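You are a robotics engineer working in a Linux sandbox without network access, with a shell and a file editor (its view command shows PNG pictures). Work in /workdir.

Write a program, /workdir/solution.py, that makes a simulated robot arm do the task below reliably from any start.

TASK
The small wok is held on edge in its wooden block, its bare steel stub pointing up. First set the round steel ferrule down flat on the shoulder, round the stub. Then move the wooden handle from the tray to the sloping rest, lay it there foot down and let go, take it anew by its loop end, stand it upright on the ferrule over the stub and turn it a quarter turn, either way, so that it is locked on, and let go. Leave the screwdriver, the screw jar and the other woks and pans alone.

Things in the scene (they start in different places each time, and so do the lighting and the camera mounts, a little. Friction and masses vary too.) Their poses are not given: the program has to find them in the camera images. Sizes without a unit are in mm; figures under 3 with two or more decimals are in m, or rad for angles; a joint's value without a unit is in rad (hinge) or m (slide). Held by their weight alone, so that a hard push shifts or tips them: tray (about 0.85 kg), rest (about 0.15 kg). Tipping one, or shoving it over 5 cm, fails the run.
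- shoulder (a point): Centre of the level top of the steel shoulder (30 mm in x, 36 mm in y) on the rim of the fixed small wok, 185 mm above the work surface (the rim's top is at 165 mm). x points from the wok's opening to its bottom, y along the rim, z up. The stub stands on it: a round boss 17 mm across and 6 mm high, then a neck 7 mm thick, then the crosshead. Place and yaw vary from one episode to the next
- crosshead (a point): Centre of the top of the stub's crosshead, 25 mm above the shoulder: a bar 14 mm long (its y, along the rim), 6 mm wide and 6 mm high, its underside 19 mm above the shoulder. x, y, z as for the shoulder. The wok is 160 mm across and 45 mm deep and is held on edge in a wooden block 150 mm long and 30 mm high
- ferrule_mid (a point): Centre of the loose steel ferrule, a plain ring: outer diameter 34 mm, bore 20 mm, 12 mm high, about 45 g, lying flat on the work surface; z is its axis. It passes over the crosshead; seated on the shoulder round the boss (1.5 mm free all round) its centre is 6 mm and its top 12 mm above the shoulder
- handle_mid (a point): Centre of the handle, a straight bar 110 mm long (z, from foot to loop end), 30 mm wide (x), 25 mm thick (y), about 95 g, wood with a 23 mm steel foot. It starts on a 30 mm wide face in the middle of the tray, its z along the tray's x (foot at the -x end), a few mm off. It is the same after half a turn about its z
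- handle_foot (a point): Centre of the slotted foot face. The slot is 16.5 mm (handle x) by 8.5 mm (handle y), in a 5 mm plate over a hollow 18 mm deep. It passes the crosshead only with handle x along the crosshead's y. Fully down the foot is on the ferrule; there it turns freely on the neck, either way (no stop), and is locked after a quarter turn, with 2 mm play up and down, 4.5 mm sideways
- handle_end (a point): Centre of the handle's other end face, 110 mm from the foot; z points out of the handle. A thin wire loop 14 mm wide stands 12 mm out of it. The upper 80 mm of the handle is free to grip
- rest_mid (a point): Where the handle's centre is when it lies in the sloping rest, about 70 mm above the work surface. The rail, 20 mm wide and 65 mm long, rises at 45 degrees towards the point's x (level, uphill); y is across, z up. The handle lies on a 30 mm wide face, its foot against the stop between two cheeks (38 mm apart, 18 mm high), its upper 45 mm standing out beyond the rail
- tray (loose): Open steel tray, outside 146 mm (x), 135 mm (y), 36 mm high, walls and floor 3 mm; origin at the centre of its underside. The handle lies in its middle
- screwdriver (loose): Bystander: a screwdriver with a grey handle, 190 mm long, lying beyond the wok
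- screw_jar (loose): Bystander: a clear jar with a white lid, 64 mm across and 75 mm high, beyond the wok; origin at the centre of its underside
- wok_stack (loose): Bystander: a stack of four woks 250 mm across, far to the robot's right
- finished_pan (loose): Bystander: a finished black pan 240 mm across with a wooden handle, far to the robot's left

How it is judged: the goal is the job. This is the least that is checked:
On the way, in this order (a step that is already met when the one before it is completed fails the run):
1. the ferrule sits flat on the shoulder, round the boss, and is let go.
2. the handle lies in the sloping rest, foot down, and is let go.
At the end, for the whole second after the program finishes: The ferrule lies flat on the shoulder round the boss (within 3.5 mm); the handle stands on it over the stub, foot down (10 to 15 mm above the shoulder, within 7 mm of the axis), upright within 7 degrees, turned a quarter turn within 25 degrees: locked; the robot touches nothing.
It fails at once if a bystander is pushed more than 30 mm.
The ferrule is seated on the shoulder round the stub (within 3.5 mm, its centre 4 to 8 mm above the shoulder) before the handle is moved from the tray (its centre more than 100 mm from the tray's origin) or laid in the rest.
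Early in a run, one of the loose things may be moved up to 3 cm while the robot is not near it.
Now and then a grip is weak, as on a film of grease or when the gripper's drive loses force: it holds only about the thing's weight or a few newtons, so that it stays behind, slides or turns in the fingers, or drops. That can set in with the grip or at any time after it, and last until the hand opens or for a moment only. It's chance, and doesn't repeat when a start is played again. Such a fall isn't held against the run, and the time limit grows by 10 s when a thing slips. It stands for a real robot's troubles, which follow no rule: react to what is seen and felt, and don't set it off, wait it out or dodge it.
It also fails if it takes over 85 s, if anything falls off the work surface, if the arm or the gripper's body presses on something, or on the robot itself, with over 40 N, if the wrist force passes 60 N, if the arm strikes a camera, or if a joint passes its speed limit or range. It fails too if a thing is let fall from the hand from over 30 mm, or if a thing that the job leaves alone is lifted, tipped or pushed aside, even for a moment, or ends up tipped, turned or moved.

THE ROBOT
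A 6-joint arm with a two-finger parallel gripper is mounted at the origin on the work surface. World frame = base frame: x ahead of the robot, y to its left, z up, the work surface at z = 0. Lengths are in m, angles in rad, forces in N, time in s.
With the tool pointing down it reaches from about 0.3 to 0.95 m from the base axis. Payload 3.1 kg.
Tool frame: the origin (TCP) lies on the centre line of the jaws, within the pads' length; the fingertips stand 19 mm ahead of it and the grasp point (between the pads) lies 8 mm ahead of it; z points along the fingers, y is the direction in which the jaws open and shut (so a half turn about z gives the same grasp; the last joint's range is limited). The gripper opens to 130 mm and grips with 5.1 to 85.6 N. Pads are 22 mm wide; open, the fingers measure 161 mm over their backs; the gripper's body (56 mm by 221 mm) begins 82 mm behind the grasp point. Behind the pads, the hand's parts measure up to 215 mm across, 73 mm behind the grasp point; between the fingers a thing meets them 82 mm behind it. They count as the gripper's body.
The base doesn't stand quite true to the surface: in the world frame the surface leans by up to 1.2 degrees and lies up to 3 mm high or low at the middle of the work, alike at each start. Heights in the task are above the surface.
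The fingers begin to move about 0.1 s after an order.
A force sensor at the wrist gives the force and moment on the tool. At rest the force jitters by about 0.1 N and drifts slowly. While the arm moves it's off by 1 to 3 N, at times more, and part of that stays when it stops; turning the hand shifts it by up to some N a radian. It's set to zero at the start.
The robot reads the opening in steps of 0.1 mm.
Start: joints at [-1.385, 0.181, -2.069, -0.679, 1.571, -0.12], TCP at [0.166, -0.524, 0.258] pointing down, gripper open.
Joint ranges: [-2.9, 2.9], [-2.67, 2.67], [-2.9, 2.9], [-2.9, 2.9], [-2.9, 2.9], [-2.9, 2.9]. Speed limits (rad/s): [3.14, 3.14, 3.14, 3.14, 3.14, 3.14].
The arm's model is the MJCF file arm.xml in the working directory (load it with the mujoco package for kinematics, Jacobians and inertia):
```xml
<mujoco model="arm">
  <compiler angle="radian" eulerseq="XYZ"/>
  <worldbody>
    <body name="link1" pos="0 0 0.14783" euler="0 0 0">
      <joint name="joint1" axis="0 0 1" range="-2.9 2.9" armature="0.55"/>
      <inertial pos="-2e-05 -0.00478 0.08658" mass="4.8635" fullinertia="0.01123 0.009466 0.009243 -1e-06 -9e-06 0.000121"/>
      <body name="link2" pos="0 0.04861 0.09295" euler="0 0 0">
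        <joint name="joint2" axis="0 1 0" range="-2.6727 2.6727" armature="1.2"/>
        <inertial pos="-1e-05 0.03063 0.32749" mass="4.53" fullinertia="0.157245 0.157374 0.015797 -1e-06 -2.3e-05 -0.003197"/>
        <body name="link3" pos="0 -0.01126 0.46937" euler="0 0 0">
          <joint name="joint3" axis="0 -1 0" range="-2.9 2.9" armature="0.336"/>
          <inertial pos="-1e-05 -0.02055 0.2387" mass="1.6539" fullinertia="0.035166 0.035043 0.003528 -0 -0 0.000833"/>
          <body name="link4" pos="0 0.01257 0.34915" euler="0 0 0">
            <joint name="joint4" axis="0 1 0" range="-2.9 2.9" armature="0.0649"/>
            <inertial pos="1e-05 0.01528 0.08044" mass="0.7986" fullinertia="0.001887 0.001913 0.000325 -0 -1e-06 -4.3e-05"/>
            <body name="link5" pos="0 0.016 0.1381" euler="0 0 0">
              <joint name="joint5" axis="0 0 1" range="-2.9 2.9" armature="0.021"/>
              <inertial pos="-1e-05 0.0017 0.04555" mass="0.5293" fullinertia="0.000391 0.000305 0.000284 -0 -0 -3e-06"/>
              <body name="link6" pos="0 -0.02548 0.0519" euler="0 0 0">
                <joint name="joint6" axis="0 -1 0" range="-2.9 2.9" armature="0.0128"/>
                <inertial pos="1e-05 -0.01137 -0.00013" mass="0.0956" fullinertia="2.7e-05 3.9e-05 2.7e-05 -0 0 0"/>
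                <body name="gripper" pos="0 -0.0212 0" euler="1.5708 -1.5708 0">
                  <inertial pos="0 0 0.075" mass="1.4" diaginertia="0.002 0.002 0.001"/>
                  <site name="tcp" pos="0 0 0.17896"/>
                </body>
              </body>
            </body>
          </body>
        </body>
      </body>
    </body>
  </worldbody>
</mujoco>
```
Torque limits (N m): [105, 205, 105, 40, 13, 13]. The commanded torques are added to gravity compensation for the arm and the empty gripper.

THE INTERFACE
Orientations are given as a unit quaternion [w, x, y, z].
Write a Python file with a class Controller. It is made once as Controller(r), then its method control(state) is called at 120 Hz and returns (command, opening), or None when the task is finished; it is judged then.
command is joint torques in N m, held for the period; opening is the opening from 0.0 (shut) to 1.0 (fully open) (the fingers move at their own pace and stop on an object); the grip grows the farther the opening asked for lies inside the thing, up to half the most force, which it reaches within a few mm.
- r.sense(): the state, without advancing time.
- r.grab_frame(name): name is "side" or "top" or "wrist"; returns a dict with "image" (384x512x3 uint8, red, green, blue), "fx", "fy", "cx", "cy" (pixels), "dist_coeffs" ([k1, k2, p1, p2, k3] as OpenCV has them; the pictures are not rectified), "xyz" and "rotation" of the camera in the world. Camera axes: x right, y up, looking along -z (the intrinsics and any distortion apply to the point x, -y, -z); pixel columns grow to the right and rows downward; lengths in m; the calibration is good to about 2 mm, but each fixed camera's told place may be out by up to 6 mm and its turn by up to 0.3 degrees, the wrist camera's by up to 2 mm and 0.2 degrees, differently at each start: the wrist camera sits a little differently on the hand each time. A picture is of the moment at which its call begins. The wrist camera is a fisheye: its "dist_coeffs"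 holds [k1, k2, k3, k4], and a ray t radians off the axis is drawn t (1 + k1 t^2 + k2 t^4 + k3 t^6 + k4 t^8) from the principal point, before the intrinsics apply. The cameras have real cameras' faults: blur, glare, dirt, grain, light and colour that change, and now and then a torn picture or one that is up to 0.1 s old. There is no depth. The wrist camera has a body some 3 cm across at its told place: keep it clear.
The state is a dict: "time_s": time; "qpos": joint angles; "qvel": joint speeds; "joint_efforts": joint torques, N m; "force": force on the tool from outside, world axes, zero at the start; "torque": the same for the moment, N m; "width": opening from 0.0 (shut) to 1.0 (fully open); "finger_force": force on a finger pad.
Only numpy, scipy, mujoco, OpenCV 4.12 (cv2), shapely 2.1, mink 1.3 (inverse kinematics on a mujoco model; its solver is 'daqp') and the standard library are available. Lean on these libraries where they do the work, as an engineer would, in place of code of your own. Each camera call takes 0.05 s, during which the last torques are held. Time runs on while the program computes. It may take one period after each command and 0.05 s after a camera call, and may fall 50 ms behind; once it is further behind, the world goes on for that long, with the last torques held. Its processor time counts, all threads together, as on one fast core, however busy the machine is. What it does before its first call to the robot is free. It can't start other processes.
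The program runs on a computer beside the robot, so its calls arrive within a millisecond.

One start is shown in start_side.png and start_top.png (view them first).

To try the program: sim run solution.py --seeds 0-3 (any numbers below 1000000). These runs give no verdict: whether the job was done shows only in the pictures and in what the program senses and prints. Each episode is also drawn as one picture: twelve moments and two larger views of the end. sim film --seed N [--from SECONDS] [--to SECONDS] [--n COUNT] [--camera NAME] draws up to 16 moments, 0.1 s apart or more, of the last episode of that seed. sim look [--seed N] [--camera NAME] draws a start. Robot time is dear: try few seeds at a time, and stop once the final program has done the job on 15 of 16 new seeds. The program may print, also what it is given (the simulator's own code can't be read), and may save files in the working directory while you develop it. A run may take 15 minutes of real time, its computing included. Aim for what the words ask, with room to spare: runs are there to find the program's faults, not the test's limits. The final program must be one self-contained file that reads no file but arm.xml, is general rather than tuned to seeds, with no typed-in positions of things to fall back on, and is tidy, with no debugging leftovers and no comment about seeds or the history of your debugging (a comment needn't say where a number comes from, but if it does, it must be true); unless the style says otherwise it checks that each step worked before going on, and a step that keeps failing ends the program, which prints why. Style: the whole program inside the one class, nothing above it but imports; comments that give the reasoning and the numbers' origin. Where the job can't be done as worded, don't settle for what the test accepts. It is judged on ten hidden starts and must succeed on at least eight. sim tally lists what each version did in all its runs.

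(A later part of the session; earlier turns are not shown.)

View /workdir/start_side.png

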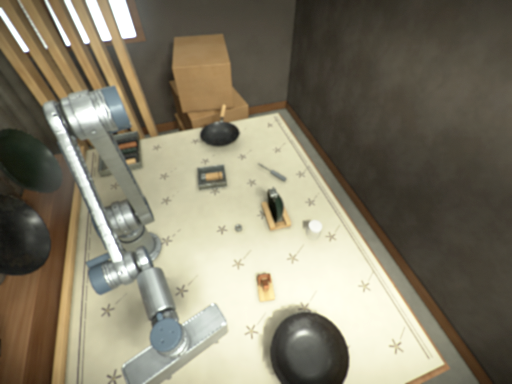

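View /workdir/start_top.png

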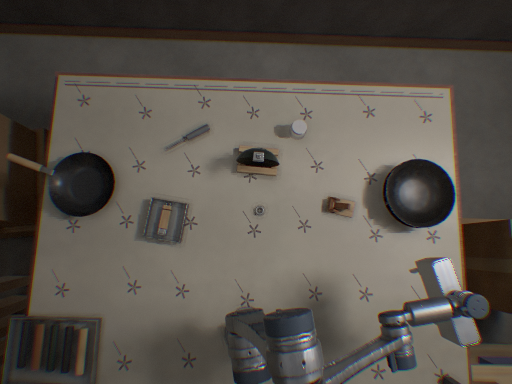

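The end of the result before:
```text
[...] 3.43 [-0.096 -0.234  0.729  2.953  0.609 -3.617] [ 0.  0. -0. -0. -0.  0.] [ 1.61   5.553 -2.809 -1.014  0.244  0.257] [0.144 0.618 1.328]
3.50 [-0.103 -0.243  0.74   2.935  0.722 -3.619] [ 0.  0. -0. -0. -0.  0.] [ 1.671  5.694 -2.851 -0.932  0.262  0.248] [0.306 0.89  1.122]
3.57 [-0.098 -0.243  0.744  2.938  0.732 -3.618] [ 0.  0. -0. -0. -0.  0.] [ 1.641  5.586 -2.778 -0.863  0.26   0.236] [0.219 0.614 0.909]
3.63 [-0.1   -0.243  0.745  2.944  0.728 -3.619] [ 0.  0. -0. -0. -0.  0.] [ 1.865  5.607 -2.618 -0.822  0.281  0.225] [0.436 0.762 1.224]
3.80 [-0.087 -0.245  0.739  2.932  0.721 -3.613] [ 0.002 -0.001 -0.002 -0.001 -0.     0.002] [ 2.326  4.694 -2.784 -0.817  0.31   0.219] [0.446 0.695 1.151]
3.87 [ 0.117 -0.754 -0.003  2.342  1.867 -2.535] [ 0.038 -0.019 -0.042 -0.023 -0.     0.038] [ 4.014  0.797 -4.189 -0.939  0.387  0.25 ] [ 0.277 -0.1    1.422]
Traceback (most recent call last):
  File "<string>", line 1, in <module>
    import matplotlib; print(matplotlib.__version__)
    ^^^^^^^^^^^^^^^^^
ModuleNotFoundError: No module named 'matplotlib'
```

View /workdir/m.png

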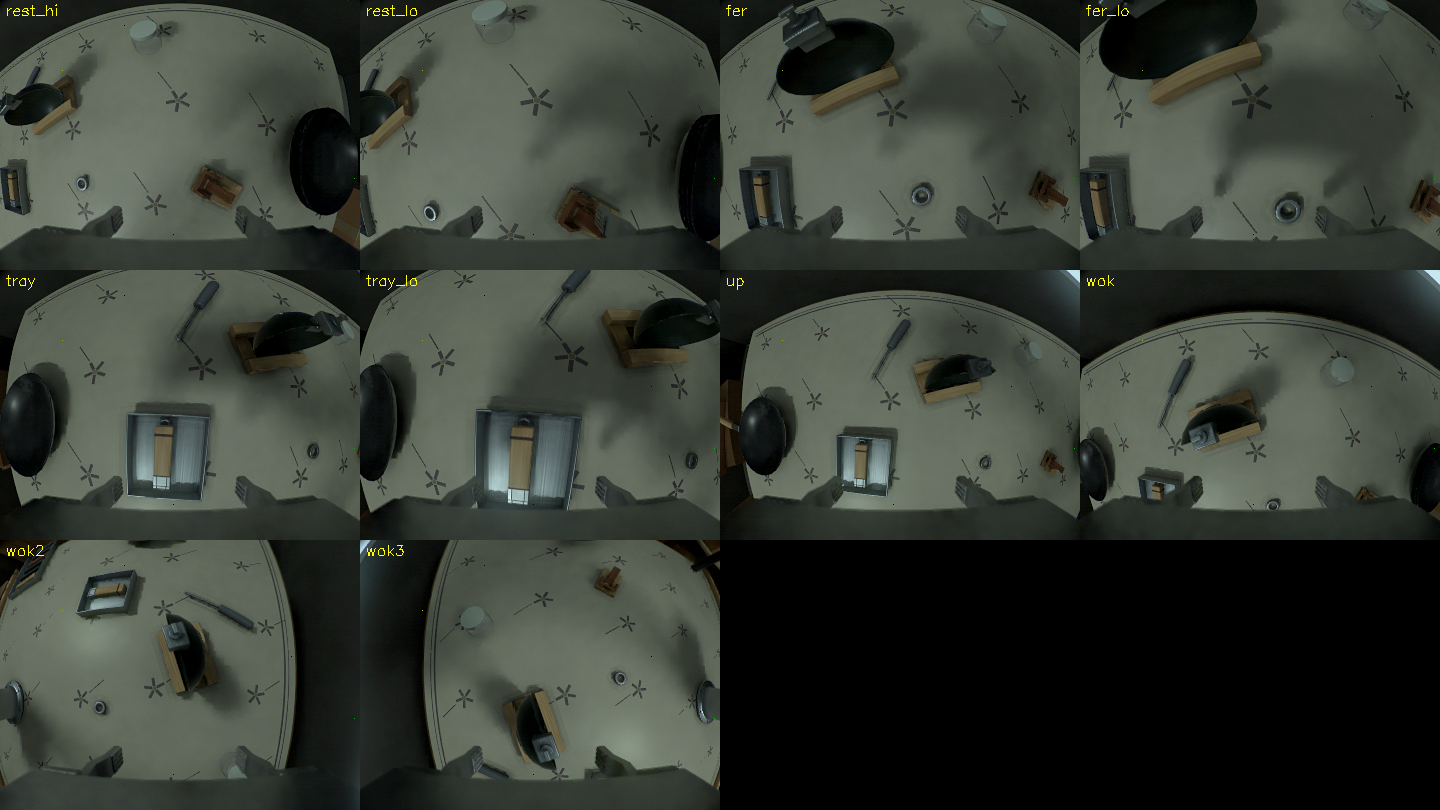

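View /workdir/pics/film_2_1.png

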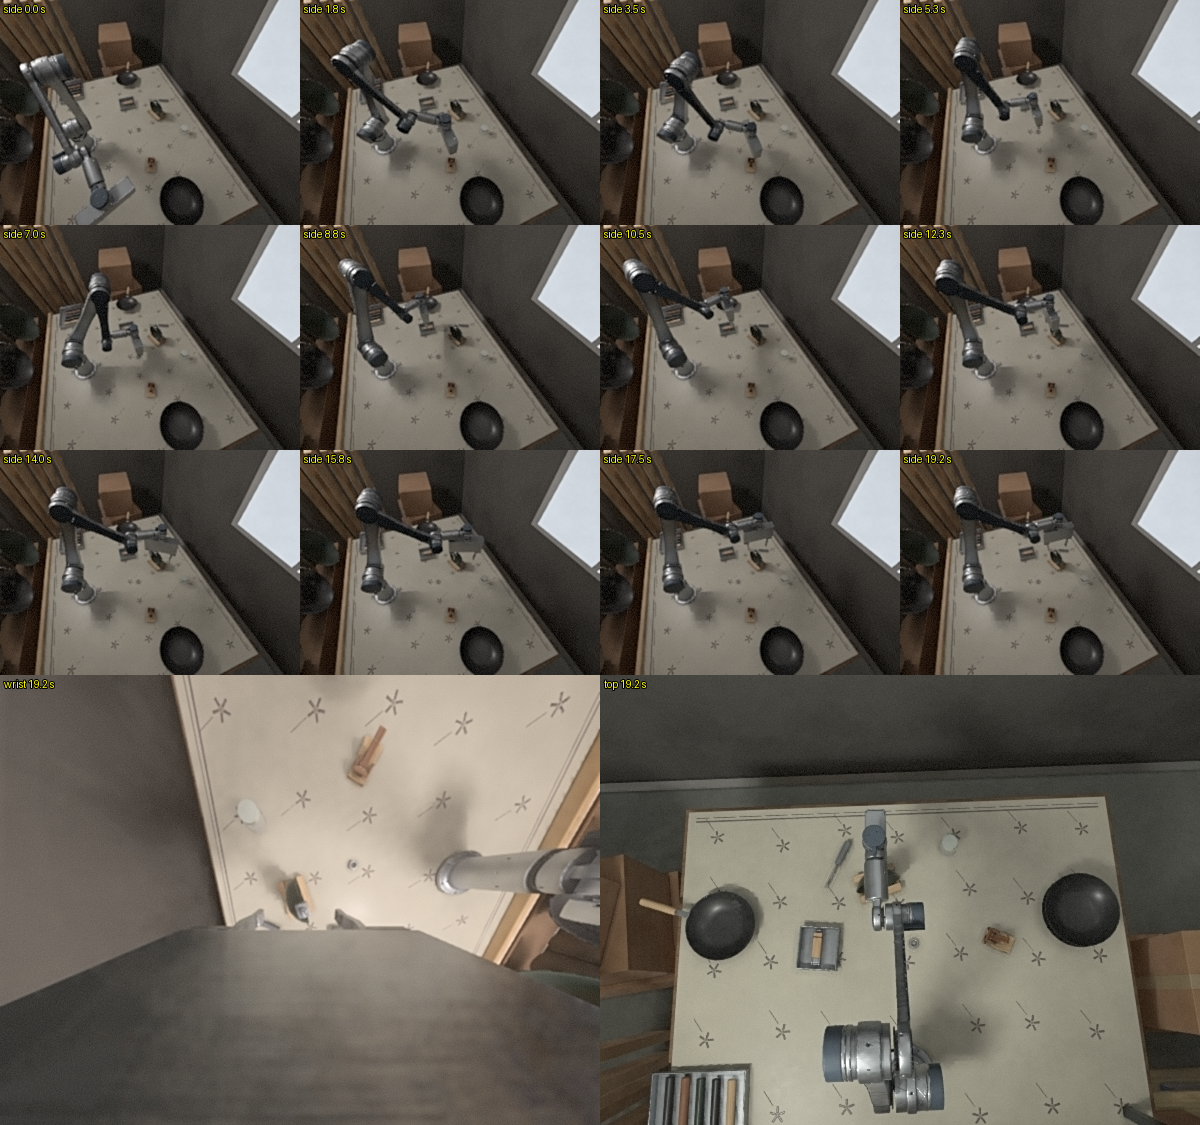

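```bash
cd /workdir; cat > dev/z.py <<'E'
import pickle,cv2,numpy as np,sys,mujoco
np.set_printoptions(precision=3,suppress=True,linewidth=200)
fr,log=pickle.load(open('data/g_2525.pkl','rb'));L=np.array(log)
W={f['tag']:f['image'] for f in fr if f['cam']=='wrist'}
C=[('rest_hi',215,187,40),('rest_lo',228,212,40),('fer',330,188,40),('fer_lo',208,208,30),('fer',90,35,40),('tray_lo',165,195,60),('wok',125,165,30),('wok2',178,95,30),('wok3',185,208,30),('wok3',248,42,25),('up',332,192,25),('tray',165,190,55)]
I=[]
for t,x,y,h in C:
    im=cv2.getRectSubPix(W[t],(2*h,2*h),(x+76,y))[:,:,::-1]
    I.append(cv2.convertScaleAbs(cv2.resize(im,(380,380),interpolation=cv2.INTER_CUBIC),alpha=1.7))
cv2.imwrite('m.png',np.vstack([np.hstack(I[i:i+4]) for i in range(0,len(I),4)]))
m=mujoco.MjModel.from_xml_path('arm.xml');d=mujoco.MjData(m)
t=L[:,0];v=L[:,7:13];tau=L[:,31:37]
from scipy.signal import savgol_filter as sg
a=sg(v,9,2,deriv=1,delta=1/120,axis=0)
res=[];G=[]
for i in range(len(L)):
    d.qpos[:]=L[i,1:7];d.qvel[:]=0;mujoco.mj_forward(m,d);g=d.qfrc_bias.copy();d.qvel[:]=v[i];mujoco.mj_forward(m,d);o=np.zeros(6);mujoco.mj_mulM(m,d,o,a[i].copy());res.append(tau[i]-o-d.qfrc_bias+g);G.append(g)
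res=np.array(res);G=np.array(G)
for j in range(6):
    k=abs(v[:,j])>.02
    if k.sum()<10: continue
    A=np.c_[np.sign(v[k,j]),v[k,j],np.ones(k.sum()),np.sign(v[k,j])*abs(G[k,j])];x=np.linalg.lstsq(A[:,:3],res[k,j])[0];print(j,x,(res[k,j]-A[:,:3]@x).std(),k.sum(),np.linalg.lstsq(A,res[k,j])[0])
for r in L[40:75]: print('%.3f'%r[0],r[31:37],r[43:49],r[7:13])
print(np.abs(v).max(0),np.abs(L[:,19:25]).max(0))
d.qpos[:]=L[-1,1:7];mujoco.mj_forward(m,d);M=np.zeros((6,6))
for i in range(6): mujoco.mj_mulM(m,d,M[i],np.eye(6)[i])
print(M)
E
python dev/z.py
```

View /workdir/m.png

```text
0 [1.942 1.942 0.014] 0.3889846745883578 1110 [1.942 1.942 0.014 0.   ]
1 [5.307 1.367 0.005] 1.0336867363499744 1029 [ 3.622  1.47  -0.026  0.078]
2 [3.429 0.477 0.134] 0.9597549369949145 915 [2.546 0.729 0.022 0.074]
3 [ 1.11   0.774 -0.063] 0.24797095690221493 816 [-11.543   0.77   -0.086   2.895]
4 [ 0.4   -4.351 -0.006] 0.09948845726979315 167 [ 0.418 -4.125 -0.012 -3.925]
5 [0.288 0.586 0.   ] 0.019647760754794217 1164 [    0.29      0.585     0.    -5161.816]
0.533 [ 4.904 -7.105 -4.849 -1.416  0.414 -0.505] [ 3.68  -6.631 -4.594 -1.161  0.403 -0.331] [ 0.298 -0.136 -0.262 -0.044  0.012 -0.25 ]
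0.542 [ 5.036 -6.566 -5.157 -1.337  0.421 -0.516] [ 3.628 -6.925 -4.45  -1.196  0.393 -0.322] [ 0.309 -0.142 -0.272 -0.07   0.014 -0.272]
0.550 [ 5.187 -7.285 -4.706 -1.5    0.425 -0.526] [ 3.58  -6.734 -4.521 -1.172  0.387 -0.329] [ 0.32  -0.142 -0.289 -0.084  0.016 -0.294]
0.558 [ 5.106 -6.476 -5.175 -1.374  0.41  -0.535] [ 3.671 -7.088 -4.332 -1.239  0.389 -0.315] [ 0.333 -0.149 -0.294 -0.108  0.022 -0.317]
0.567 [ 5.105 -7.172 -4.785 -1.502  0.413 -0.546] [ 3.685 -6.633 -4.505 -1.193  0.381 -0.314] [ 0.347 -0.148 -0.311 -0.124  0.019 -0.336]
0.575 [ 5.519 -6.406 -5.36  -1.301  0.434 -0.555] [ 3.649 -6.905 -4.394 -1.218  0.411 -0.344] [ 0.354 -0.155 -0.316 -0.155  0.021 -0.356]
0.583 [ 5.171 -6.436 -4.914 -1.425  0.406 -0.563] [ 3.761 -6.519 -4.681 -1.116  0.389 -0.326] [ 0.372 -0.158 -0.333 -0.165  0.024 -0.375]
0.592 [ 5.557 -6.439 -5.181 -1.337  0.433 -0.573] [ 3.739 -6.424 -4.563 -1.137  0.392 -0.307] [ 0.381 -0.16  -0.34  -0.188  0.021 -0.392]
0.600 [ 5.498 -6.832 -4.894 -1.417  0.427 -0.581] [ 3.766 -6.374 -4.568 -1.114  0.399 -0.315] [ 0.396 -0.159 -0.353 -0.201  0.02  -0.41 ]
0.608 [ 5.309 -6.007 -5.058 -1.331  0.411 -0.59 ] [ 3.795 -6.672 -4.439 -1.161  0.403 -0.322] [ 0.411 -0.167 -0.361 -0.219  0.023 -0.426]
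0.617 [ 5.367 -6.377 -5.025 -1.36   0.412 -0.598] [ 3.72  -6.314 -4.489 -1.132  0.406 -0.311] [ 0.425 -0.166 -0.369 -0.229  0.021 -0.442]
0.625 [ 5.45  -6.39  -4.877 -1.39   0.414 -0.607] [ 3.599 -6.361 -4.545 -1.129  0.385 -0.332] [ 0.437 -0.167 -0.38  -0.24   0.021 -0.455]
0.633 [ 5.375 -6.068 -5.11  -1.301  0.402 -0.612] [ 3.628 -6.299 -4.426 -1.128  0.377 -0.327] [ 0.452 -0.17  -0.384 -0.255  0.023 -0.473]
0.642 [ 5.369 -5.757 -4.865 -1.343  0.408 -0.62 ] [ 3.643 -6.194 -4.508 -1.095  0.381 -0.337] [ 0.467 -0.175 -0.396 -0.263  0.019 -0.487]
0.650 [ 5.346 -6.243 -4.953 -1.337  0.397 -0.625] [ 3.613 -5.971 -4.451 -1.09   0.382 -0.325] [ 0.481 -0.171 -0.399 -0.272  0.021 -0.501]
0.658 [ 5.477 -5.865 -4.958 -1.316  0.407 -0.632] [ 3.523 -6.181 -4.454 -1.086  0.377 -0.303] [ 0.493 -0.175 -0.406 -0.28   0.019 -0.514]
0.667 [ 5.412 -6.224 -4.87  -1.343  0.396 -0.637] [ 3.555 -6.05  -4.456 -1.091  0.376 -0.313] [ 0.509 -0.172 -0.412 -0.287  0.02  -0.528]
0.675 [ 5.641 -6.034 -4.868 -1.327  0.41  -0.641] [ 3.547 -6.254 -4.411 -1.117  0.402 -0.311] [ 0.519 -0.174 -0.417 -0.294  0.018 -0.543]
0.683 [ 5.31  -5.633 -4.767 -1.33   0.388 -0.646] [ 3.646 -6.195 -4.381 -1.083  0.401 -0.322] [ 0.537 -0.177 -0.424 -0.299  0.017 -0.553]
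0.692 [ 5.686 -5.94  -4.913 -1.302  0.411 -0.653] [ 3.519 -5.899 -4.324 -1.111  0.375 -0.299] [ 0.547 -0.174 -0.424 -0.305  0.015 -0.563]
0.700 [ 5.552 -5.761 -4.755 -1.323  0.399 -0.657] [ 3.532 -5.953 -4.417 -1.065  0.377 -0.301] [ 0.562 -0.174 -0.431 -0.309  0.016 -0.573]
0.708 [ 5.238 -5.077 -4.842 -1.265  0.374 -0.662] [ 3.557 -5.896 -4.379 -1.073  0.381 -0.326] [ 0.58  -0.178 -0.433 -0.315  0.017 -0.583]
0.717 [ 5.489 -5.71  -4.64  -1.339  0.396 -0.664] [ 3.381 -5.504 -4.373 -1.054  0.359 -0.313] [ 0.591 -0.173 -0.437 -0.316  0.011 -0.595]
0.725 [ 5.503 -5.197 -4.797 -1.284  0.39  -0.667] [ 3.334 -5.739 -4.26  -1.094  0.366 -0.325] [ 0.604 -0.174 -0.437 -0.319  0.013 -0.605]
0.733 [ 5.363 -5.593 -4.49  -1.356  0.376 -0.672] [ 3.394 -5.534 -4.312 -1.07   0.378 -0.314] [ 0.619 -0.17  -0.442 -0.321  0.014 -0.611]
0.742 [ 5.391 -5.207 -4.658 -1.295  0.38  -0.675] [ 3.379 -5.766 -4.187 -1.097  0.37  -0.317] [ 0.633 -0.17  -0.441 -0.326  0.011 -0.62 ]
0.750 [ 5.472 -5.518 -4.446 -1.364  0.385 -0.678] [ 3.331 -5.617 -4.207 -1.082  0.365 -0.298] [ 0.645 -0.166 -0.443 -0.324  0.009 -0.627]
0.758 [ 5.527 -4.955 -4.575 -1.317  0.384 -0.68 ] [ 3.292 -5.719 -4.119 -1.116  0.379 -0.312] [ 0.656 -0.167 -0.442 -0.324  0.01  -0.634]
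0.767 [ 5.142 -4.914 -4.443 -1.344  0.355 -0.682] [ 3.358 -5.393 -4.165 -1.107  0.381 -0.291] [ 0.676 -0.164 -0.444 -0.325  0.011 -0.64 ]
0.775 [ 5.407 -4.409 -4.664 -1.255  0.381 -0.684] [ 3.185 -5.258 -4.135 -1.11   0.362 -0.31 ] [ 0.684 -0.164 -0.441 -0.331  0.005 -0.646]
0.783 [ 5.102 -5.127 -4.138 -1.415  0.352 -0.686] [ 3.124 -4.908 -4.262 -1.06   0.365 -0.32 ] [ 0.701 -0.156 -0.445 -0.326  0.009 -0.651]
0.792 [ 5.171 -3.568 -4.919 -1.153  0.358 -0.688] [ 3.02  -5.302 -3.993 -1.135  0.356 -0.297] [ 0.712 -0.162 -0.434 -0.335  0.007 -0.655]
0.800 [ 5.004 -5.162 -3.73  -1.506  0.346 -0.687] [ 3.006 -4.525 -4.304 -1.039  0.348 -0.318] [ 0.726 -0.148 -0.447 -0.323  0.006 -0.662]
0.808 [ 5.118 -3.903 -4.977 -1.103  0.351 -0.69 ] [ 2.924 -5.271 -3.826 -1.168  0.336 -0.309] [ 0.736 -0.15  -0.428 -0.345  0.005 -0.663]
0.817 [ 5.084 -5.322 -3.408 -1.58   0.348 -0.69 ] [ 2.914 -4.724 -4.24  -1.026  0.355 -0.324] [ 0.749 -0.139 -0.446 -0.322  0.005 -0.668]
[0.986 0.915 0.55  1.412 0.103 2.631] [0.992 0.903 0.538 1.358 0.003 2.869]
[[ 1.889 -0.154 -0.054  0.011  0.107 -0.001]
 [-0.154  3.298 -0.682  0.255  0.     0.   ]
 [-0.054 -0.682  1.231 -0.262 -0.     0.   ]
 [ 0.011  0.255 -0.262  0.167  0.    -0.   ]
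 [ 0.107  0.    -0.     0.     0.044 -0.   ]
 [-0.001  0.     0.    -0.    -0.     0.014]]
```

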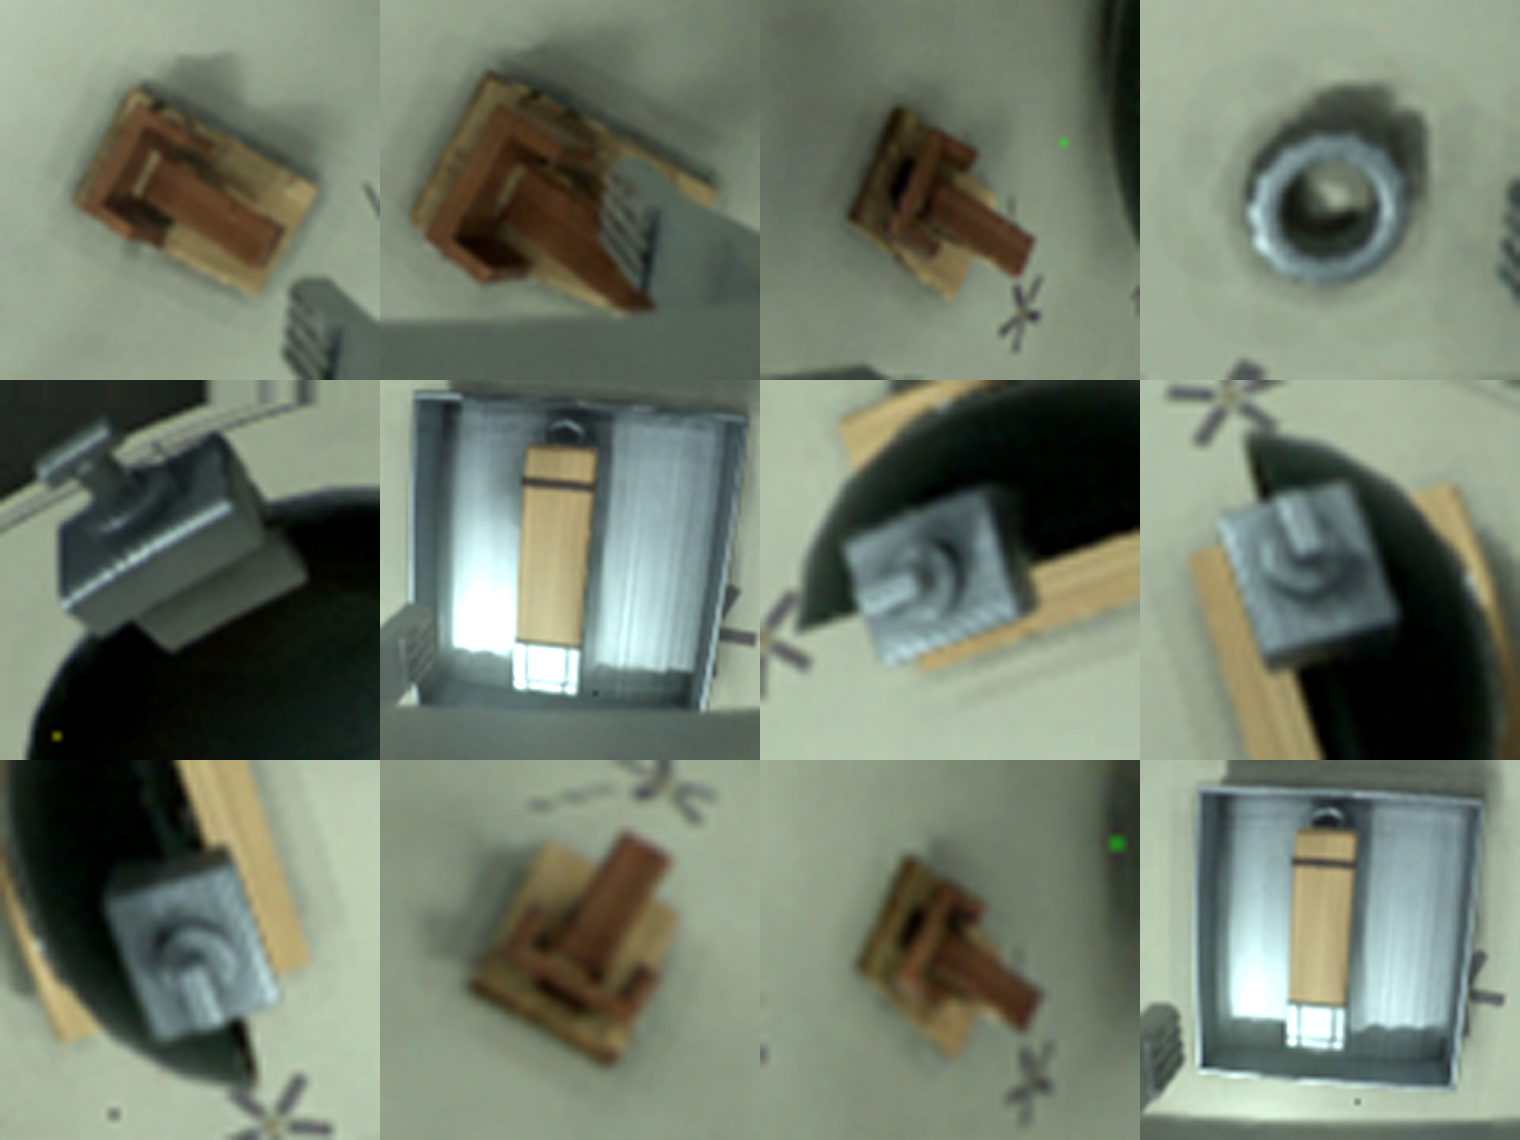

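```bash
cd /workdir; cat > dev/c.py <<'E'
import pickle,cv2,numpy as np,sys,mujoco
from scipy.spatial.transform import Rotation as Ro
np.set_printoptions(precision=2,suppress=True,linewidth=200)
fr,log=pickle.load(open('data/g_2525.pkl','rb'));L=np.array(log)
m=mujoco.MjModel.from_xml_path('arm.xml');d=mujoco.MjData(m)
for f in fr:
    if f['cam']!='wrist': print(f['cam'],f['xyz'],f['dist_coeffs'],f['fx']);continue
    d.qpos[:]=f['st']['qpos'];mujoco.mj_forward(m,d);p=d.site_xpos[0];R=d.site_xmat[0].reshape(3,3)
    Rc=Ro.from_quat(f['rotation'],scalar_first=True).as_matrix()
    print(f['tag'],p*1e3,R.T@(f['xyz']-p)*1e3,Ro.from_matrix(R.T@Rc).as_euler('xyz',degrees=True),f['fx'],f['cx'],f['cy'],f['dist_coeffs']*100,f['image'].mean())
for r in L[600:630]: print(r[37:43]*[1,1,1,100,100,100])
E
python dev/c.py
```

```text
top [0.25 0.03 1.45] [0. 0. 0. 0. 0.] 391.672
top [0.25 0.03 1.45] [0. 0. 0. 0. 0.] 391.672
top [0.25 0.03 1.45] [0. 0. 0. 0. 0.] 391.672
side [ 0.29 -0.65  1.04] [-0.03  0.    0.    0.    0.  ] 267.4285714285714
rest_hi [ 421.12 -250.75  201.01] [  69.39    0.81 -159.75] [166.44   0.04  90.02] 170.4 255.5 191.5 [-1.29 -0.52  0.    0.  ] 44.82052781846788
rest_hi [ 421.12 -250.75  201.01] [  69.39    0.8  -159.75] [166.44   0.04  90.02] 170.4 255.5 191.5 [-1.29 -0.52  0.    0.  ] 44.81804911295573
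rest_lo [ 450.11 -250.22  110.21] [  69.39    0.8  -159.75] [166.44   0.04  90.02] 170.4 255.5 191.5 [-1.29 -0.52  0.    0.  ] 45.23676045735677
rest_lo [ 450.1  -250.21  110.2 ] [  69.39    0.81 -159.75] [166.44   0.04  90.02] 170.4 255.5 191.5 [-1.29 -0.52  0.    0.  ] 45.21043056911893
fer [419.91  -0.33 120.07] [  69.39    0.81 -159.75] [166.44   0.04  90.02] 170.4 255.5 191.5 [-1.29 -0.52  0.    0.  ] 41.896077473958336
fer [419.91  -0.33 120.07] [  69.39    0.8  -159.75] [166.44   0.04  90.02] 170.4 255.5 191.5 [-1.29 -0.52  0.    0.  ] 41.903617011176216
fer_lo [420.06  -0.77  50.39] [  69.39    0.8  -159.75] [166.44   0.04  90.02] 170.4 255.5 191.5 [-1.29 -0.52  0.    0.  ] 43.01036919487847
fer_lo [420.12  -0.4   50.39] [  69.39    0.8  -159.75] [166.44   0.04  90.02] 170.4 255.5 191.5 [-1.29 -0.52  0.    0.  ] 43.00926208496094
tray [400.23 269.05 139.92] [  69.39    0.8  -159.75] [166.44   0.04  90.02] 170.4 255.5 191.5 [-1.29 -0.52  0.    0.  ] 44.2891354031033
tray [400.23 269.05 139.92] [  69.39    0.81 -159.74] [166.44   0.04  90.02] 170.4 255.5 191.5 [-1.29 -0.52  0.    0.  ] 44.25048828125
tray_lo [400.22 270.12  80.27] [  69.39    0.8  -159.74] [166.44   0.04  90.02] 170.4 255.5 191.5 [-1.29 -0.52  0.    0.  ] 45.33777194552951
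tray_lo [400.22 270.12  80.27] [  69.39    0.8  -159.75] [166.44   0.04  90.02] 170.4 255.5 191.5 [-1.29 -0.52  0.    0.  ] 45.304361979166664
up [449.33 199.71 259.76] [  69.39    0.8  -159.75] [166.44   0.04  90.02] 170.4 255.5 191.5 [-1.29 -0.52  0.    0.  ] 42.02885945638021
up [449.33 199.71 259.76] [  69.39    0.8  -159.74] [166.44   0.04  90.02] 170.4 255.5 191.5 [-1.29 -0.52  0.    0.  ] 42.0306650797526
wok [560.39  -0.1  245.24] [  69.39    0.8  -159.75] [166.44   0.04  90.02] 170.4 255.5 191.5 [-1.29 -0.52  0.    0.  ] 39.792453342013886
wok [560.4   -0.1  245.25] [  69.39    0.81 -159.75] [166.44   0.05  90.02] 170.4 255.5 191.5 [-1.29 -0.52  0.    0.  ] 39.770692613389755
wok2 [619.76 -69.94 244.87] [  69.39    0.8  -159.75] [166.44   0.04  90.02] 170.4 255.5 191.5 [-1.29 -0.52  0.    0.  ] 55.15625678168403
wok2 [619.76 -69.93 244.87] [  69.39    0.8  -159.74] [166.44   0.04  90.02] 170.4 255.5 191.5 [-1.29 -0.52  0.    0.  ] 55.24493747287326
wok3 [620.42  69.81 245.22] [  69.39    0.8  -159.75] [166.44   0.04  90.02] 170.4 255.5 191.5 [-1.29 -0.52  0.    0.  ] 53.4971432156033
wok3 [620.42  69.81 245.23] [  69.39    0.8  -159.75] [166.44   0.04  90.02] 170.4 255.5 191.5 [-1.29 -0.52  0.    0.  ] 53.43865288628472
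[ 0.19  0.58  1.12 -1.05 -0.48  2.02]
[ 0.43  0.68  1.27 -0.08 -0.69  1.87]
[ 0.46  0.46  1.42 -0.47 -0.03  1.69]
[ 0.51  0.52  1.25 -0.64 -0.38  1.75]
[ 0.48  0.64  1.54 -1.12 -0.1   1.9 ]
[ 0.54  0.89  1.49 -0.29 -0.15  2.04]
[ 0.22  0.74  1.31 -0.26  0.11  1.6 ]
[ 0.48  0.67  1.32 -0.65  0.51  1.35]
[ 0.38  0.91  1.57 -1.07 -0.99  1.47]
[ 0.51  0.52  1.28 -1.24 -2.79  1.51]
[ 0.67  0.78  1.84 -1.04 -5.49  1.83]
[ 0.84  0.69  1.51 -1.84 -3.64  2.34]
[ 0.24  0.62  2.04 -3.36 -0.71  2.35]
[ 0.11  0.74  2.34 -1.29  0.57  1.27]
[0.13 1.01 2.51 0.3  0.07 1.94]
[ 0.07  0.81  2.51 -1.2   1.3   1.53]
[ 0.59  1.    2.65 -0.97 -0.29  0.77]
[ 0.6   0.81  2.21 -0.74 -0.5   1.3 ]
[ 0.36  0.63  2.13 -1.75  0.58  2.11]
[ 0.28  0.63  2.43 -0.39 -0.38  1.72]
[ 0.11  0.38  2.4  -0.35 -0.08  1.89]
[ 0.42  0.84  2.16 -0.99  0.48  1.89]
[0.08 0.74 1.88 0.11 1.86 1.9 ]
[-0.09  0.4   2.01 -0.7   1.11  2.01]
[ 0.13  0.47  1.91 -0.73 -0.57  1.95]
[-0.02  0.51  1.44 -0.56 -0.09  1.69]
[-0.15  0.77  1.58 -0.03 -0.31  2.  ]
[ 0.16  0.86  1.88 -0.41 -1.14  1.07]
[ 0.01  1.25  2.09 -0.1  -0.66  2.05]
[-0.07  1.17  1.93 -0.32 -0.44  1.53]
```

```bash
cd /workdir; cat > dev/t.py <<'E'
import pickle,cv2,numpy as np
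from scipy.spatial.transform import Rotation as Ro
np.set_printoptions(precision=1,suppress=True,linewidth=200)
fr,log=pickle.load(open('data/g_2525.pkl','rb'))
W={f['tag']:f for f in fr if f['cam']=='wrist'}
C=[('rest_hi',215,187,40),('rest_lo',228,212,40),('fer',330,188,40),('fer_lo',208,208,30),('fer',90,35,40),('tray_lo',165,195,60),('wok',125,165,30),('wok2',178,95,30),('wok3',185,208,30),('wok3',248,42,25),('up',332,192,25),('tray',165,190,55)]
def ray(X,Y):
    t,x,y,h=C[Y//380*4+X//380];f=W[t];u=x+76+(X%380-189.5)*2*h/380;v=y+(Y%380-189.5)*2*h/380
    a=np.array([(u-f['cx'])/f['fx'],(v-f['cy'])/f['fy']]);r=np.hypot(*a);th=r;k=f['dist_coeffs']
    for i in range(9): th=r/(1+k[0]*th**2+k[1]*th**4)
    return f['xyz'],Ro.from_quat(f['rotation'],scalar_first=True).apply([a[0]/r*np.sin(th),-a[1]/r*np.sin(th),-np.cos(th)])
def tri(n,*P):
    A=0;b=0;R=[ray(*p) for p in P]
    for o,d in R: M=np.eye(3)-np.outer(d,d);A=A+M;b=b+M@o
    x=np.linalg.solve(A,b);print(n,x*1e3,np.array([np.linalg.norm(np.cross(x-o,d)) for o,d in R])*1e3)
tri('railtopA',(285,228),(1037,243),(630,830),(1045,997))
tri('railtopB',(262,268),(1018,277),(672,857),(1027,1032))
tri('baseA',(137,88),(492,72),(905,108),(470,980),(915,857))
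tri('baseB',(75,205),(412,220),(850,215),(617,1055),(857,965))
tri('baseC',(262,295),(950,297),(678,912))
tri('baseD',(317,185),(718,190),(548,843))
tri('fer',(1327,208),(1328,208)) if 0 else None
o,d=ray(1327,208);print((o+d*(0.012-o[2])/d[2])*1e3)
tri('cross',(893,597),(1302,525),(200,995),(76,455))
tri('hA',(527,446),(1297,829));tri('hB',(598,447),(1357,830));
for p in [(527,446),(598,447),(519,642),(581,644),(514,692),(577,694),(560,483)]:
    o,d=ray(*p);print((o+d*(0.028-o[2])/d[2])*1e3)
E
python dev/t.py; python -c "
import mujoco;print(mujoco.__version__, mujoco.mj_multiRay.__doc__)"
```

```text
railtopA [ 414.9 -354.5   69.6] [0.6 0.4 1.5 0.8]
railtopB [ 398.4 -347.8   66.5] [0.3 0.3 1.1 1.2]
baseA [ 463.4 -303.2    9.1] [0.8 0.7 0.7 1.1 0.2]
baseB [ 410.8 -277.6    5.4] [1.8 1.6 2.5 3.3 2.9]
baseC [ 367.4 -368.8    8.8] [0.7 0.8 0.4]
baseD [ 420.6 -390.3   12.4] [0.6 1.  0.4]
[416.9 -36.5  12. ]
cross [610.1  78.4 205.6] [1.5 1.2 1.  0.6]
hA [464.7 302.2  40.7] [0.3 0.3]
hB [463.2 276.4  22.8] [0.1 0.1]
[464.1 304.2  28. ]
[463.3 276.1  28. ]
[381.7 310.5  28. ]
[381.2 283.8  28. ]
[357.3 314.4  28. ]
[357.1 286.1  28. ]
[449.2 291.2  28. ]
3.10.0 mj_multiRay(m: mujoco._structs.MjModel, d: mujoco._structs.MjData, pnt: typing.Annotated[numpy.typing.NDArray[numpy.float64], "[3, 1]"], vec: typing.Annotated[numpy.typing.NDArray[numpy.float64], "[m, 1]"], geomgroup: typing.Annotated[numpy.typing.NDArray[numpy.uint8], "[6, 1]"] | None, flg_static: bool, bodyexclude: typing.SupportsInt | typing.SupportsIndex, geomid: typing.Annotated[numpy.typing.NDArray[numpy.int32], "[m, 1]", "flags.writeable"], dist: typing.Annotated[numpy.typing.NDArray[numpy.float64], "[m, 1]", "flags.writeable"], normal: typing.Annotated[numpy.typing.NDArray[numpy.float64], "[m, 1]", "flags.writeable"] | None, nray: typing.SupportsInt | typing.SupportsIndex, cutoff: typing.SupportsFloat | typing.SupportsIndex) -> None

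Intersect multiple rays emanating from a single point, compute normals if given. Similar semantics to mj_ray, but vec, normal and dist are arrays. Geoms further than cutoff are ignored.
```

```bash
cd /workdir; cat > dev/t2.py <<'E'
import pickle,cv2,numpy as np
fr,log=pickle.load(open('data/g_2525.pkl','rb'))
W={f['tag']:f for f in fr if f['cam']=='wrist'}
from scipy.spatial.transform import Rotation as Ro
def proj(f,P):
    c=(P-f['xyz'])@Ro.from_quat(f['rotation'],scalar_first=True).as_matrix()*[1,-1,-1];k=f['dist_coeffs']
    r=np.hypot(c[:,0],c[:,1])
    if len(k)==4: t=np.arctan2(r,c[:,2]);s=t*(1+k[0]*t*t+k[1]*t**4)/r
    else: s=(1+k[0]*(r/c[:,2])**2)/c[:,2]
    return c[:,:2]*s[:,None]*[f['fx'],f['fy']]+[f['cx'],f['cy']]
a=np.linspace(0,6.28,60);F=[fr[0],fr[3],W['rest_hi'],W['rest_lo']]
G=[cv2.GaussianBlur(np.log(f['image'].mean(2)+10.).astype('f4'),(0,0),1) for f in F];G=[np.hypot(cv2.Sobel(g,-1,1,0),cv2.Sobel(g,-1,0,1)) for g in G]
best=[]
for x in np.arange(.36,.6,.005):
 for y in np.arange(-.7,-.5,.005):
  for z in np.arange(.05,.2,.005):
    P=np.c_[x+.125*np.cos(a),y+.125*np.sin(a),z+0*a];s=0
    for f,g in zip(F,G):
        u=proj(f,P).round().astype(int);s+=g[u[:,1].clip(0,383),u[:,0].clip(0,511)].mean()
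    best.append((s,x,y,z))
print(sorted(best)[-3:])
E
python dev/t2.py
```

```text
[(np.float32(7.6601834), np.float64(0.5000000000000001), np.float64(-0.6049999999999999), np.float64(0.06)), (np.float32(7.898517), np.float64(0.5000000000000001), np.float64(-0.6049999999999999), np.float64(0.09499999999999997)), (np.float32(8.054274), np.float64(0.5000000000000001), np.float64(-0.5999999999999999), np.float64(0.065))]
```

```bash
cd /workdir; cat > dev/p2.py <<'E'
import numpy as np, mujoco, pickle, time
from scipy.spatial.transform import Rotation
from scipy.interpolate import CubicSpline
np.set_printoptions(precision=4,suppress=True)
class Controller:
    DT=1/120
    def __init__(self,r):
        self.r=r; self.model=mujoco.MjModel.from_xml_path('arm.xml'); self.data=mujoco.MjData(self.model); self.gen=None; self.log=[]; self.fr=[]
        self.opening=1.0; self.integral=np.zeros(6)
        rotor=self.model.dof_armature.copy(); self.kp=5000*rotor; self.kd=1.1*rotor/self.DT
    def fk(self,q):
        self.data.qpos[:]=q; mujoco.mj_kinematics(self.model,self.data); mujoco.mj_comPos(self.model,self.data)
        return self.data.site_xpos[0].copy(), self.data.site_xmat[0].reshape(3,3).copy()
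    def axes(self,pose):
        return Rotation.from_euler('ZY',[pose[3],-pose[4]]).as_matrix()*[1,-1,-1]
    def ik(self,pose,q):
        q=q.copy(); J=np.zeros((6,6)); R=self.axes(pose)
        for i in range(50):
            p0,R0=self.fk(q); e=np.r_[pose[:3]-p0,Rotation.from_matrix(R@R0.T).as_rotvec()]
            if abs(e).max()<1e-5: break
            mujoco.mj_jacSite(self.model,self.data,J[:3],J[3:],0)
            dq=np.linalg.solve(J.T@J+1e-6*np.eye(6),J.T@e); q+=dq*min(1,.3/abs(dq).max())
        return q
    def move(self,*poses,speed=1.):
        legs=[];q=self.q_ref;start=0;pose=self.pose
        for goal in poses:
            goal=np.array(goal,float);u=np.linspace(0,1,7);Q=[q]
            for a in u[1:]: Q.append(self.ik(pose+a*(goal-pose),Q[-1]))
            turn=abs(np.diff(Q,axis=0)).max()*6;dist=np.linalg.norm(goal[:3]-pose[:3])
            T=max(1.875*turn/2.2,np.sqrt(5.8*turn/8),np.sqrt(5.8*dist/2.),.15)/speed
            if legs: start-=.3*min(T,legs[-1][1])
            legs.append((start,T,CubicSpline(u,np.array(Q)-q)));start+=T;q=Q[-1];pose=goal
        q0=self.q_ref.copy();t=0
        while t<start:
            t+=self.DT;self.q_ref=q0.copy();self.v_ref=np.zeros(6);self.a_ref=np.zeros(6)
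            for t0,T,sp in legs:
                x=np.clip((t-t0)/T,0,1);a=10*x**3-15*x**4+6*x**5; da=(30*x**2-60*x**3+30*x**4)/T; dda=(60*x-180*x**2+120*x**3)/T**2
                self.q_ref+=sp(a);self.v_ref+=sp(a,1)*da;self.a_ref+=sp(a,2)*da**2+sp(a,1)*dda
            yield
        self.pose=pose
    def creep(self,d,dist,v,F):
        f0=[]
        for i in range(12): f0.append(self.st['force']); yield
        f0=np.mean(f0,0);s=0;d=np.array(d,float);hit=False
        while s<dist:
            self.pose[:3]+=d*v*self.DT;s+=v*self.DT;q=self.ik(self.pose,self.q_ref);self.v_ref=(q-self.q_ref)/self.DT;self.q_ref=q
            yield
            if -(self.st['force']-f0)@d>F: hit=True;break
        self.v_ref=np.zeros(6);print('creep',self.st['time_s'],hit,self.fk(self.st['qpos'])[0],self.st['force']-f0);return hit
    def wait(s,T):
        t0=s.st['time_s']
        while s.st['time_s']<t0+T: yield
    def snap(s,tag,c='wrist'):
        yield from s.wait(.25)
        st=s.r.sense(); f=s.r.grab_frame(c); f.update(cam=c,tag=tag,st=st); s.fr.append(f);print(tag,'%.2f'%st['time_s'],(s.fk(st['qpos'])[0]-s.pose[:3])*1e3,(st['qpos']-s.q_ref)*1e3,st['width']*130,st['finger_force'],st['force']); yield
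    def main(s):
        P=lambda p,off,yaw,pitch=0: np.r_[np.array(p)+Rotation.from_euler('z',yaw).apply(off),yaw,pitch]
        rest=np.array([.4131,-.3367,.0698]);ry=np.radians(-114);wok=np.array([.610,.078,.183]);wy=np.radians(22);fer=[.417,-.0365,0];h=[.41,.294,0];hy=-.085
        for i,o in enumerate([(-.07,0,.07),(-.13,0,.03),(-.07,.08,.03),(-.07,-.08,.03),(-.02,0,.07)]):
            yield from s.move(P(rest,o,ry));yield from s.snap('rest%d'%i)
        yield from s.move(P(rest,(-.07,0,.2),-.5),P(wok,(-.07,0,.06),wy));yield from s.snap('wok0')
        for i,o in enumerate([(-.07,0,0),(-.07,.06,.0),(-.07,0,0),(-.07,-.06,0),(-.07,0,0),(-.13,0,0),(-.07,0,0)]):
            yield from s.move(P(wok,o,wy));yield from s.snap('wok%d'%(i+1))
        s.opening=.55
        yield from s.move(P(wok,(-.15,0,0),wy),P(fer,(-.07,0,.04),wy));yield from s.snap('fer0')
        yield from s.move(P(fer,(0,0,.04),wy));yield from s.snap('fer1')
        yield from s.creep([0,0,-1],.03,.02,3)
        yield from s.move(s.pose+[0,0,.0015,0,0]);s.opening=0;yield from s.wait(.6);yield from s.snap('fer2')
        yield from s.move(s.pose+[0,0,.05,0,0]);yield from s.snap('fer3')
        yield from s.move(P(wok,(-.12,0,.06),wy),P(wok,(0,0,.055),wy));yield from s.snap('fer4')
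        yield from s.creep([0,0,-1],.04,.02,3);yield from s.snap('fer5');s.opening=.55;yield from s.wait(.5)
        yield from s.move(P(wok,(0,0,.06),wy),P(wok,(-.07,0,.05),wy));yield from s.snap('fer6')
        yield from s.move(P(h,(-.05,0,.2),hy),P(h,(-.07,0,.08),hy));yield from s.snap('h0')
        t=np.radians(-25)
        yield from s.move(P(h,(.02,0,.07),hy,t));yield from s.snap('h1')
        yield from s.move(P(h,(.003,0,.026),hy,t));s.opening=0;yield from s.wait(.6);yield from s.snap('h2')
        yield from s.move(s.pose+[0,0,.1,0,0]);yield from s.snap('h3')
        t=np.radians(20)
        yield from s.move(P(rest,(-.02,0,.08),ry,t));yield from s.snap('h4')
        yield from s.move(P(rest,(-.003,0,.03),ry,t));yield from s.creep([0,0,-1],.03,.02,3);yield from s.snap('h5');s.opening=.55;yield from s.wait(.5)
        yield from s.move(P(rest,(-.02,0,.09),ry,0));yield from s.snap('h6')
        t=np.radians(-45)
        yield from s.move(P(rest,(.07,0,.09),ry,t),P(rest,(.07,0,.07),ry,t));yield from s.snap('h7')
        yield from s.move(P(rest,(.024,0,.024),ry,t));s.opening=0;yield from s.wait(.6);yield from s.snap('h8')
        yield from s.move(s.pose+[0,0,.08,0,0]);yield from s.snap('h9')
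        yield from s.move(P(wok,(-.1,0,.14),wy));yield from s.snap('h10')
        yield from s.move(P(wok,(0,0,.125),wy));yield from s.snap('h11')
        yield from s.creep([0,0,-1],.035,.02,3);yield from s.snap('h12')
        pickle.dump((s.fr,s.log),open('data/g2.pkl','wb'))
    def control(s,st):
        s.st=st
        if s.gen is None:
            s.gen=s.main(); s.q_ref=np.array(st['qpos']); s.v_ref=np.zeros(6); s.a_ref=np.zeros(6);p,R=s.fk(s.q_ref);s.pose=np.r_[p,np.arctan2(R[1,0],R[0,0]),0]
        try: next(s.gen)
        except StopIteration: return None
        s.st=st=s.r.sense(); q=np.array(st['qpos']); v=np.array(st['qvel']);m,d=s.model,s.data
        d.qpos[:]=q; d.qvel[:]=0; mujoco.mj_forward(m,d); g=d.qfrc_bias.copy()
        d.qvel[:]=s.v_ref; mujoco.mj_forward(m,d); ff=np.zeros(6); mujoco.mj_mulM(m,d,ff,s.a_ref)
        e=s.q_ref-q;dry=np.array([1.9,3.6,2.5,1.1,.3,.29])+.075*abs(g)*[0,1,1,0,0,0]
        s.integral=np.clip(s.integral+6*s.kp*e*s.DT,-dry,dry)
        tau=ff+d.qfrc_bias-g+s.kp*e+s.kd*(s.v_ref-v)+s.integral+.85*dry*np.tanh((s.v_ref+10*e)/.01)+np.array([1.9,1.5,.7,.8,.5,.6])*s.v_ref
        s.log.append(np.r_[st['time_s'],q,v,s.q_ref,s.v_ref,s.a_ref,tau,st['force'],st['torque'],st['width'],st['finger_force']])
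        return tau,s.opening
E
sim run dev/p2.py --seeds 1
```

```text
seed 1: ran (39.49 s)
  peaks (forces smoothed over 0.04 s; joint_speed as a share of its limit): {'wrist_N': 10.11, 'joint_speed': 0.74}
  printed:
    rest0 1.51 [-0.0373  0.2058 -0.032 ] [ 0.2256 -0.159  -0.1895  0.2554  0.0901 -0.8116] 130.02991256327658 0.0 [ 0.1839 -0.781   1.6575]
    rest1 2.27 [-0.7269 -1.645   0.121 ] [-2.1632 -0.1705  0.3154  0.317  -2.988  -0.8953] 130.02991256327658 0.0 [-1.0783 -1.3941  1.1106]
    rest2 3.12 [0.2957 0.4761 0.0719] [-0.1561 -0.1807 -0.3333 -0.4136  2.885   0.7351] 130.02991256327658 0.0 [-0.5368 -0.2991  1.3882]
    rest3 4.12 [ 0.587   0.8465 -0.0661] [1.7714 0.0803 0.1494 0.3574 1.1187 1.3761] 130.02991256327658 0.0 [ 0.499  -0.8267  2.0797]
    rest4 4.97 [0.35   0.5247 0.0996] [ 1.046  -0.2377 -0.3313 -0.4776  0.3193  1.4324] 130.02991256327658 0.0 [-0.7694 -0.5395  1.5361]
    wok0 7.39 [ 0.0124 -0.8392  0.0766] [-0.4117 -0.16   -0.2718 -0.5858 -2.7247  0.7569] 130.02991256327658 0.0 [-0.3205  0.4944  0.7709]
    wok1 8.12 [ 0.225  -2.218   0.1533] [-2.9478 -0.1706  0.3894  0.505  -2.697  -0.3087] 130.02991256327658 0.0 [ 0.9342 -1.0377  1.3465]
    wok2 8.86 [ 0.1926 -1.2165 -0.0767] [-1.0923  0.1953  0.1579  0.1934 -2.8784  1.6086] 130.02991256327658 0.0 [-0.3376 -0.4813  1.1864]
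    wok3 9.59 [-0.1181  0.6741  0.0492] [ 0.5205 -0.251  -0.3864 -0.3524  1.7191  0.8233] 130.02991256327658 0.0 [0.0725 1.4243 1.596 ]
    wok4 10.32 [-0.0663 -0.1075  0.002 ] [-0.3443 -0.122  -0.1748 -0.0222  0.3513  0.5626] 130.02991256327658 0.0 [0.8974 0.9726 1.5598]
    wok5 11.06 [ 0.0844 -0.4255 -0.0529] [-0.1284  0.237   0.366   0.3724 -1.5659 -1.1443] 130.02991256327658 0.0 [-0.3779  1.0439  1.5846]
    wok6 11.79 [ 0.0643 -0.441   0.0409] [-0.0175  0.0735  0.1642 -0.0692 -1.8898  3.0986] 130.02991256327658 0.0 [-0.4781  1.3391  0.9143]
    wok7 12.53 [-0.3589  2.5456 -0.0427] [ 2.7888 -0.285  -0.508  -0.0168  4.5226  0.5318] 130.02991256327658 0.0 [-0.7456  6.3222  1.2586]
    fer0 14.59 [-0.376  -0.4796 -0.0877] [-1.6707 -0.136  -0.3093  0.6903  0.0232 -2.774 ] 71.55085135757018 0.0 [-0.2056  1.2857  0.6426]
    fer1 15.46 [-0.0061 -0.9712 -0.0199] [-1.2328  0.2     0.2736 -0.1539 -1.9222 -0.1518] 71.55085135757018 0.0 [0.825  0.1955 1.2364]
    creep 15.6333 True [ 0.4172 -0.0368  0.0402] [-1.8789  0.4771  3.3437]
    fer2 16.64 [ 0.0178 -0.4013  0.021 ] [-1.216   0.0458 -0.0077 -0.2149  0.5221  0.5222] 0.412793373216751 0.0 [0.9576 0.7527 1.3833]
    fer3 17.39 [-0.0124 -0.5338  0.0638] [-0.2025  0.0991 -0.0145 -0.5656 -1.9371  0.1319] 0.412793373216751 0.0 [-0.0214  0.5299  0.7803]
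    fer4 18.95 [ 0.0426 -1.6655  0.028 ] [-1.3252 -0.1951 -0.3434 -0.342  -3.7926  0.524 ] 0.412793373216751 0.0 [0.2795 0.1042 0.8739]
    creep 19.675 True [0.6099 0.0787 0.2266] [-2.0949 -2.063   5.4867]
    fer5 19.93 [0.1118 0.9463 0.0404] [ 0.3596  0.1453 -0.0563 -0.8077  3.2089  0.7025] 0.412793373216751 2.1011291071772575 [-0.3407  3.3592  4.4584]
    fer6 21.34 [ 0.0995 -0.5157  0.0417] [-0.0896  0.1208  0.3158  0.1738 -2.0576  0.7878] 71.55085135757018 0.0 [-0.4907  1.2478  0.6938]
    h0 23.07 [-0.5293  0.5363 -0.0332] [ 1.3359 -0.1409  0.0939  0.6139  0.6151  0.3987] 71.55085135757018 0.0 [0.4116 1.2187 0.8565]
    h1 24.18 [-1.1828  1.8689  0.1763] [ 2.7721 -0.2727 -0.4585 -0.269   3.4662  0.5026] 71.55085135757018 0.0 [-3.3138  2.7224  0.9944]
    h2 25.48 [0.1802 0.2151 0.1965] [-0.1857 -0.1856  0.2489 -0.0838  0.9952  0.2719] 29.583525080533825 42.77317821979523 [1.1151 1.8306 4.3994]
    h3 26.32 [-0.0613 -0.2128 -0.2118] [ 0.0147  0.168  -0.462  -0.536  -0.8115  0.2654] 29.583525080533825 42.74946928024292 [ 0.5612  0.4052 -0.0835]
    h4 28.03 [0.0988 0.1922 0.0507] [ 0.1356 -0.2154 -0.2335 -0.322   0.6676 -0.9703] 29.583525080533825 42.75079965591431 [-0.1648 -0.0786  0.6574]
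    creep 28.6 True [ 0.4146 -0.3341  0.1   ] [-0.7853  0.6751  3.2909]
    h5 28.85 [-0.0198 -0.1212  0.0106] [-0.3426  0.1104 -0.0526 -0.5299  0.3501  0.702 ] 29.583525080533825 42.751100063323975 [-0.436  -0.0475  0.2747]
    h6 30.23 [ 1.1917  1.4513 -0.0469] [ 1.9021  0.1031 -0.3484 -0.7095  3.8766  0.4122] 71.55085135757018 0.0 [0.9272 1.7696 1.1198]
    h7 31.68 [-1.3871 -1.6461  0.1327] [-3.4602 -0.1133  0.3867 -0.472  -0.6712  0.6619] 71.55085135757018 0.0 [-6.3948 -4.216  -0.3525]
    h8 33.02 [0.6018 0.5089 0.1032] [ 1.4601 -0.0679  0.2334  0.1591  0.1712  0.4783] 29.721122871606074 42.750250697135925 [-0.9733 -1.1034  2.6269]
    h9 33.82 [ 0.4395  0.8362 -0.2712] [ 1.8557  0.1853 -0.3051 -0.1467 -0.8455  0.549 ] 29.721122871606074 42.7491420507431 [ 0.0514 -0.4709 -0.2878]
    h10 35.52 [-0.0498 -0.8894 -0.0591] [-0.6002  0.1075  0.2351  0.6423 -2.5788  0.9903] 29.721122871606074 42.74948000907898 [0.0917 0.4598 0.3726]
    h11 36.37 [-0.3067  3.0514  0.0873] [ 3.1554 -0.2609 -0.3687 -0.5726  4.9996  0.826 ] 29.721122871606074 42.74688005447388 [-0.8033  7.7706  0.0795]
    creep 37.8833 True [0.6094 0.0774 0.2802] [-6.0812  0.1449  3.1679]
    h12 38.13 [-0.6454 -0.4178 -0.8021] [-0.1147  0.2378 -0.6781  1.7301 -1.484   0.4387] 29.721122871606074 42.74864673614502 [-6.1561 -1.4622  1.1057]
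seed 1 drawn, picture: /workdir/pics/film_3_1.png
1 run
```

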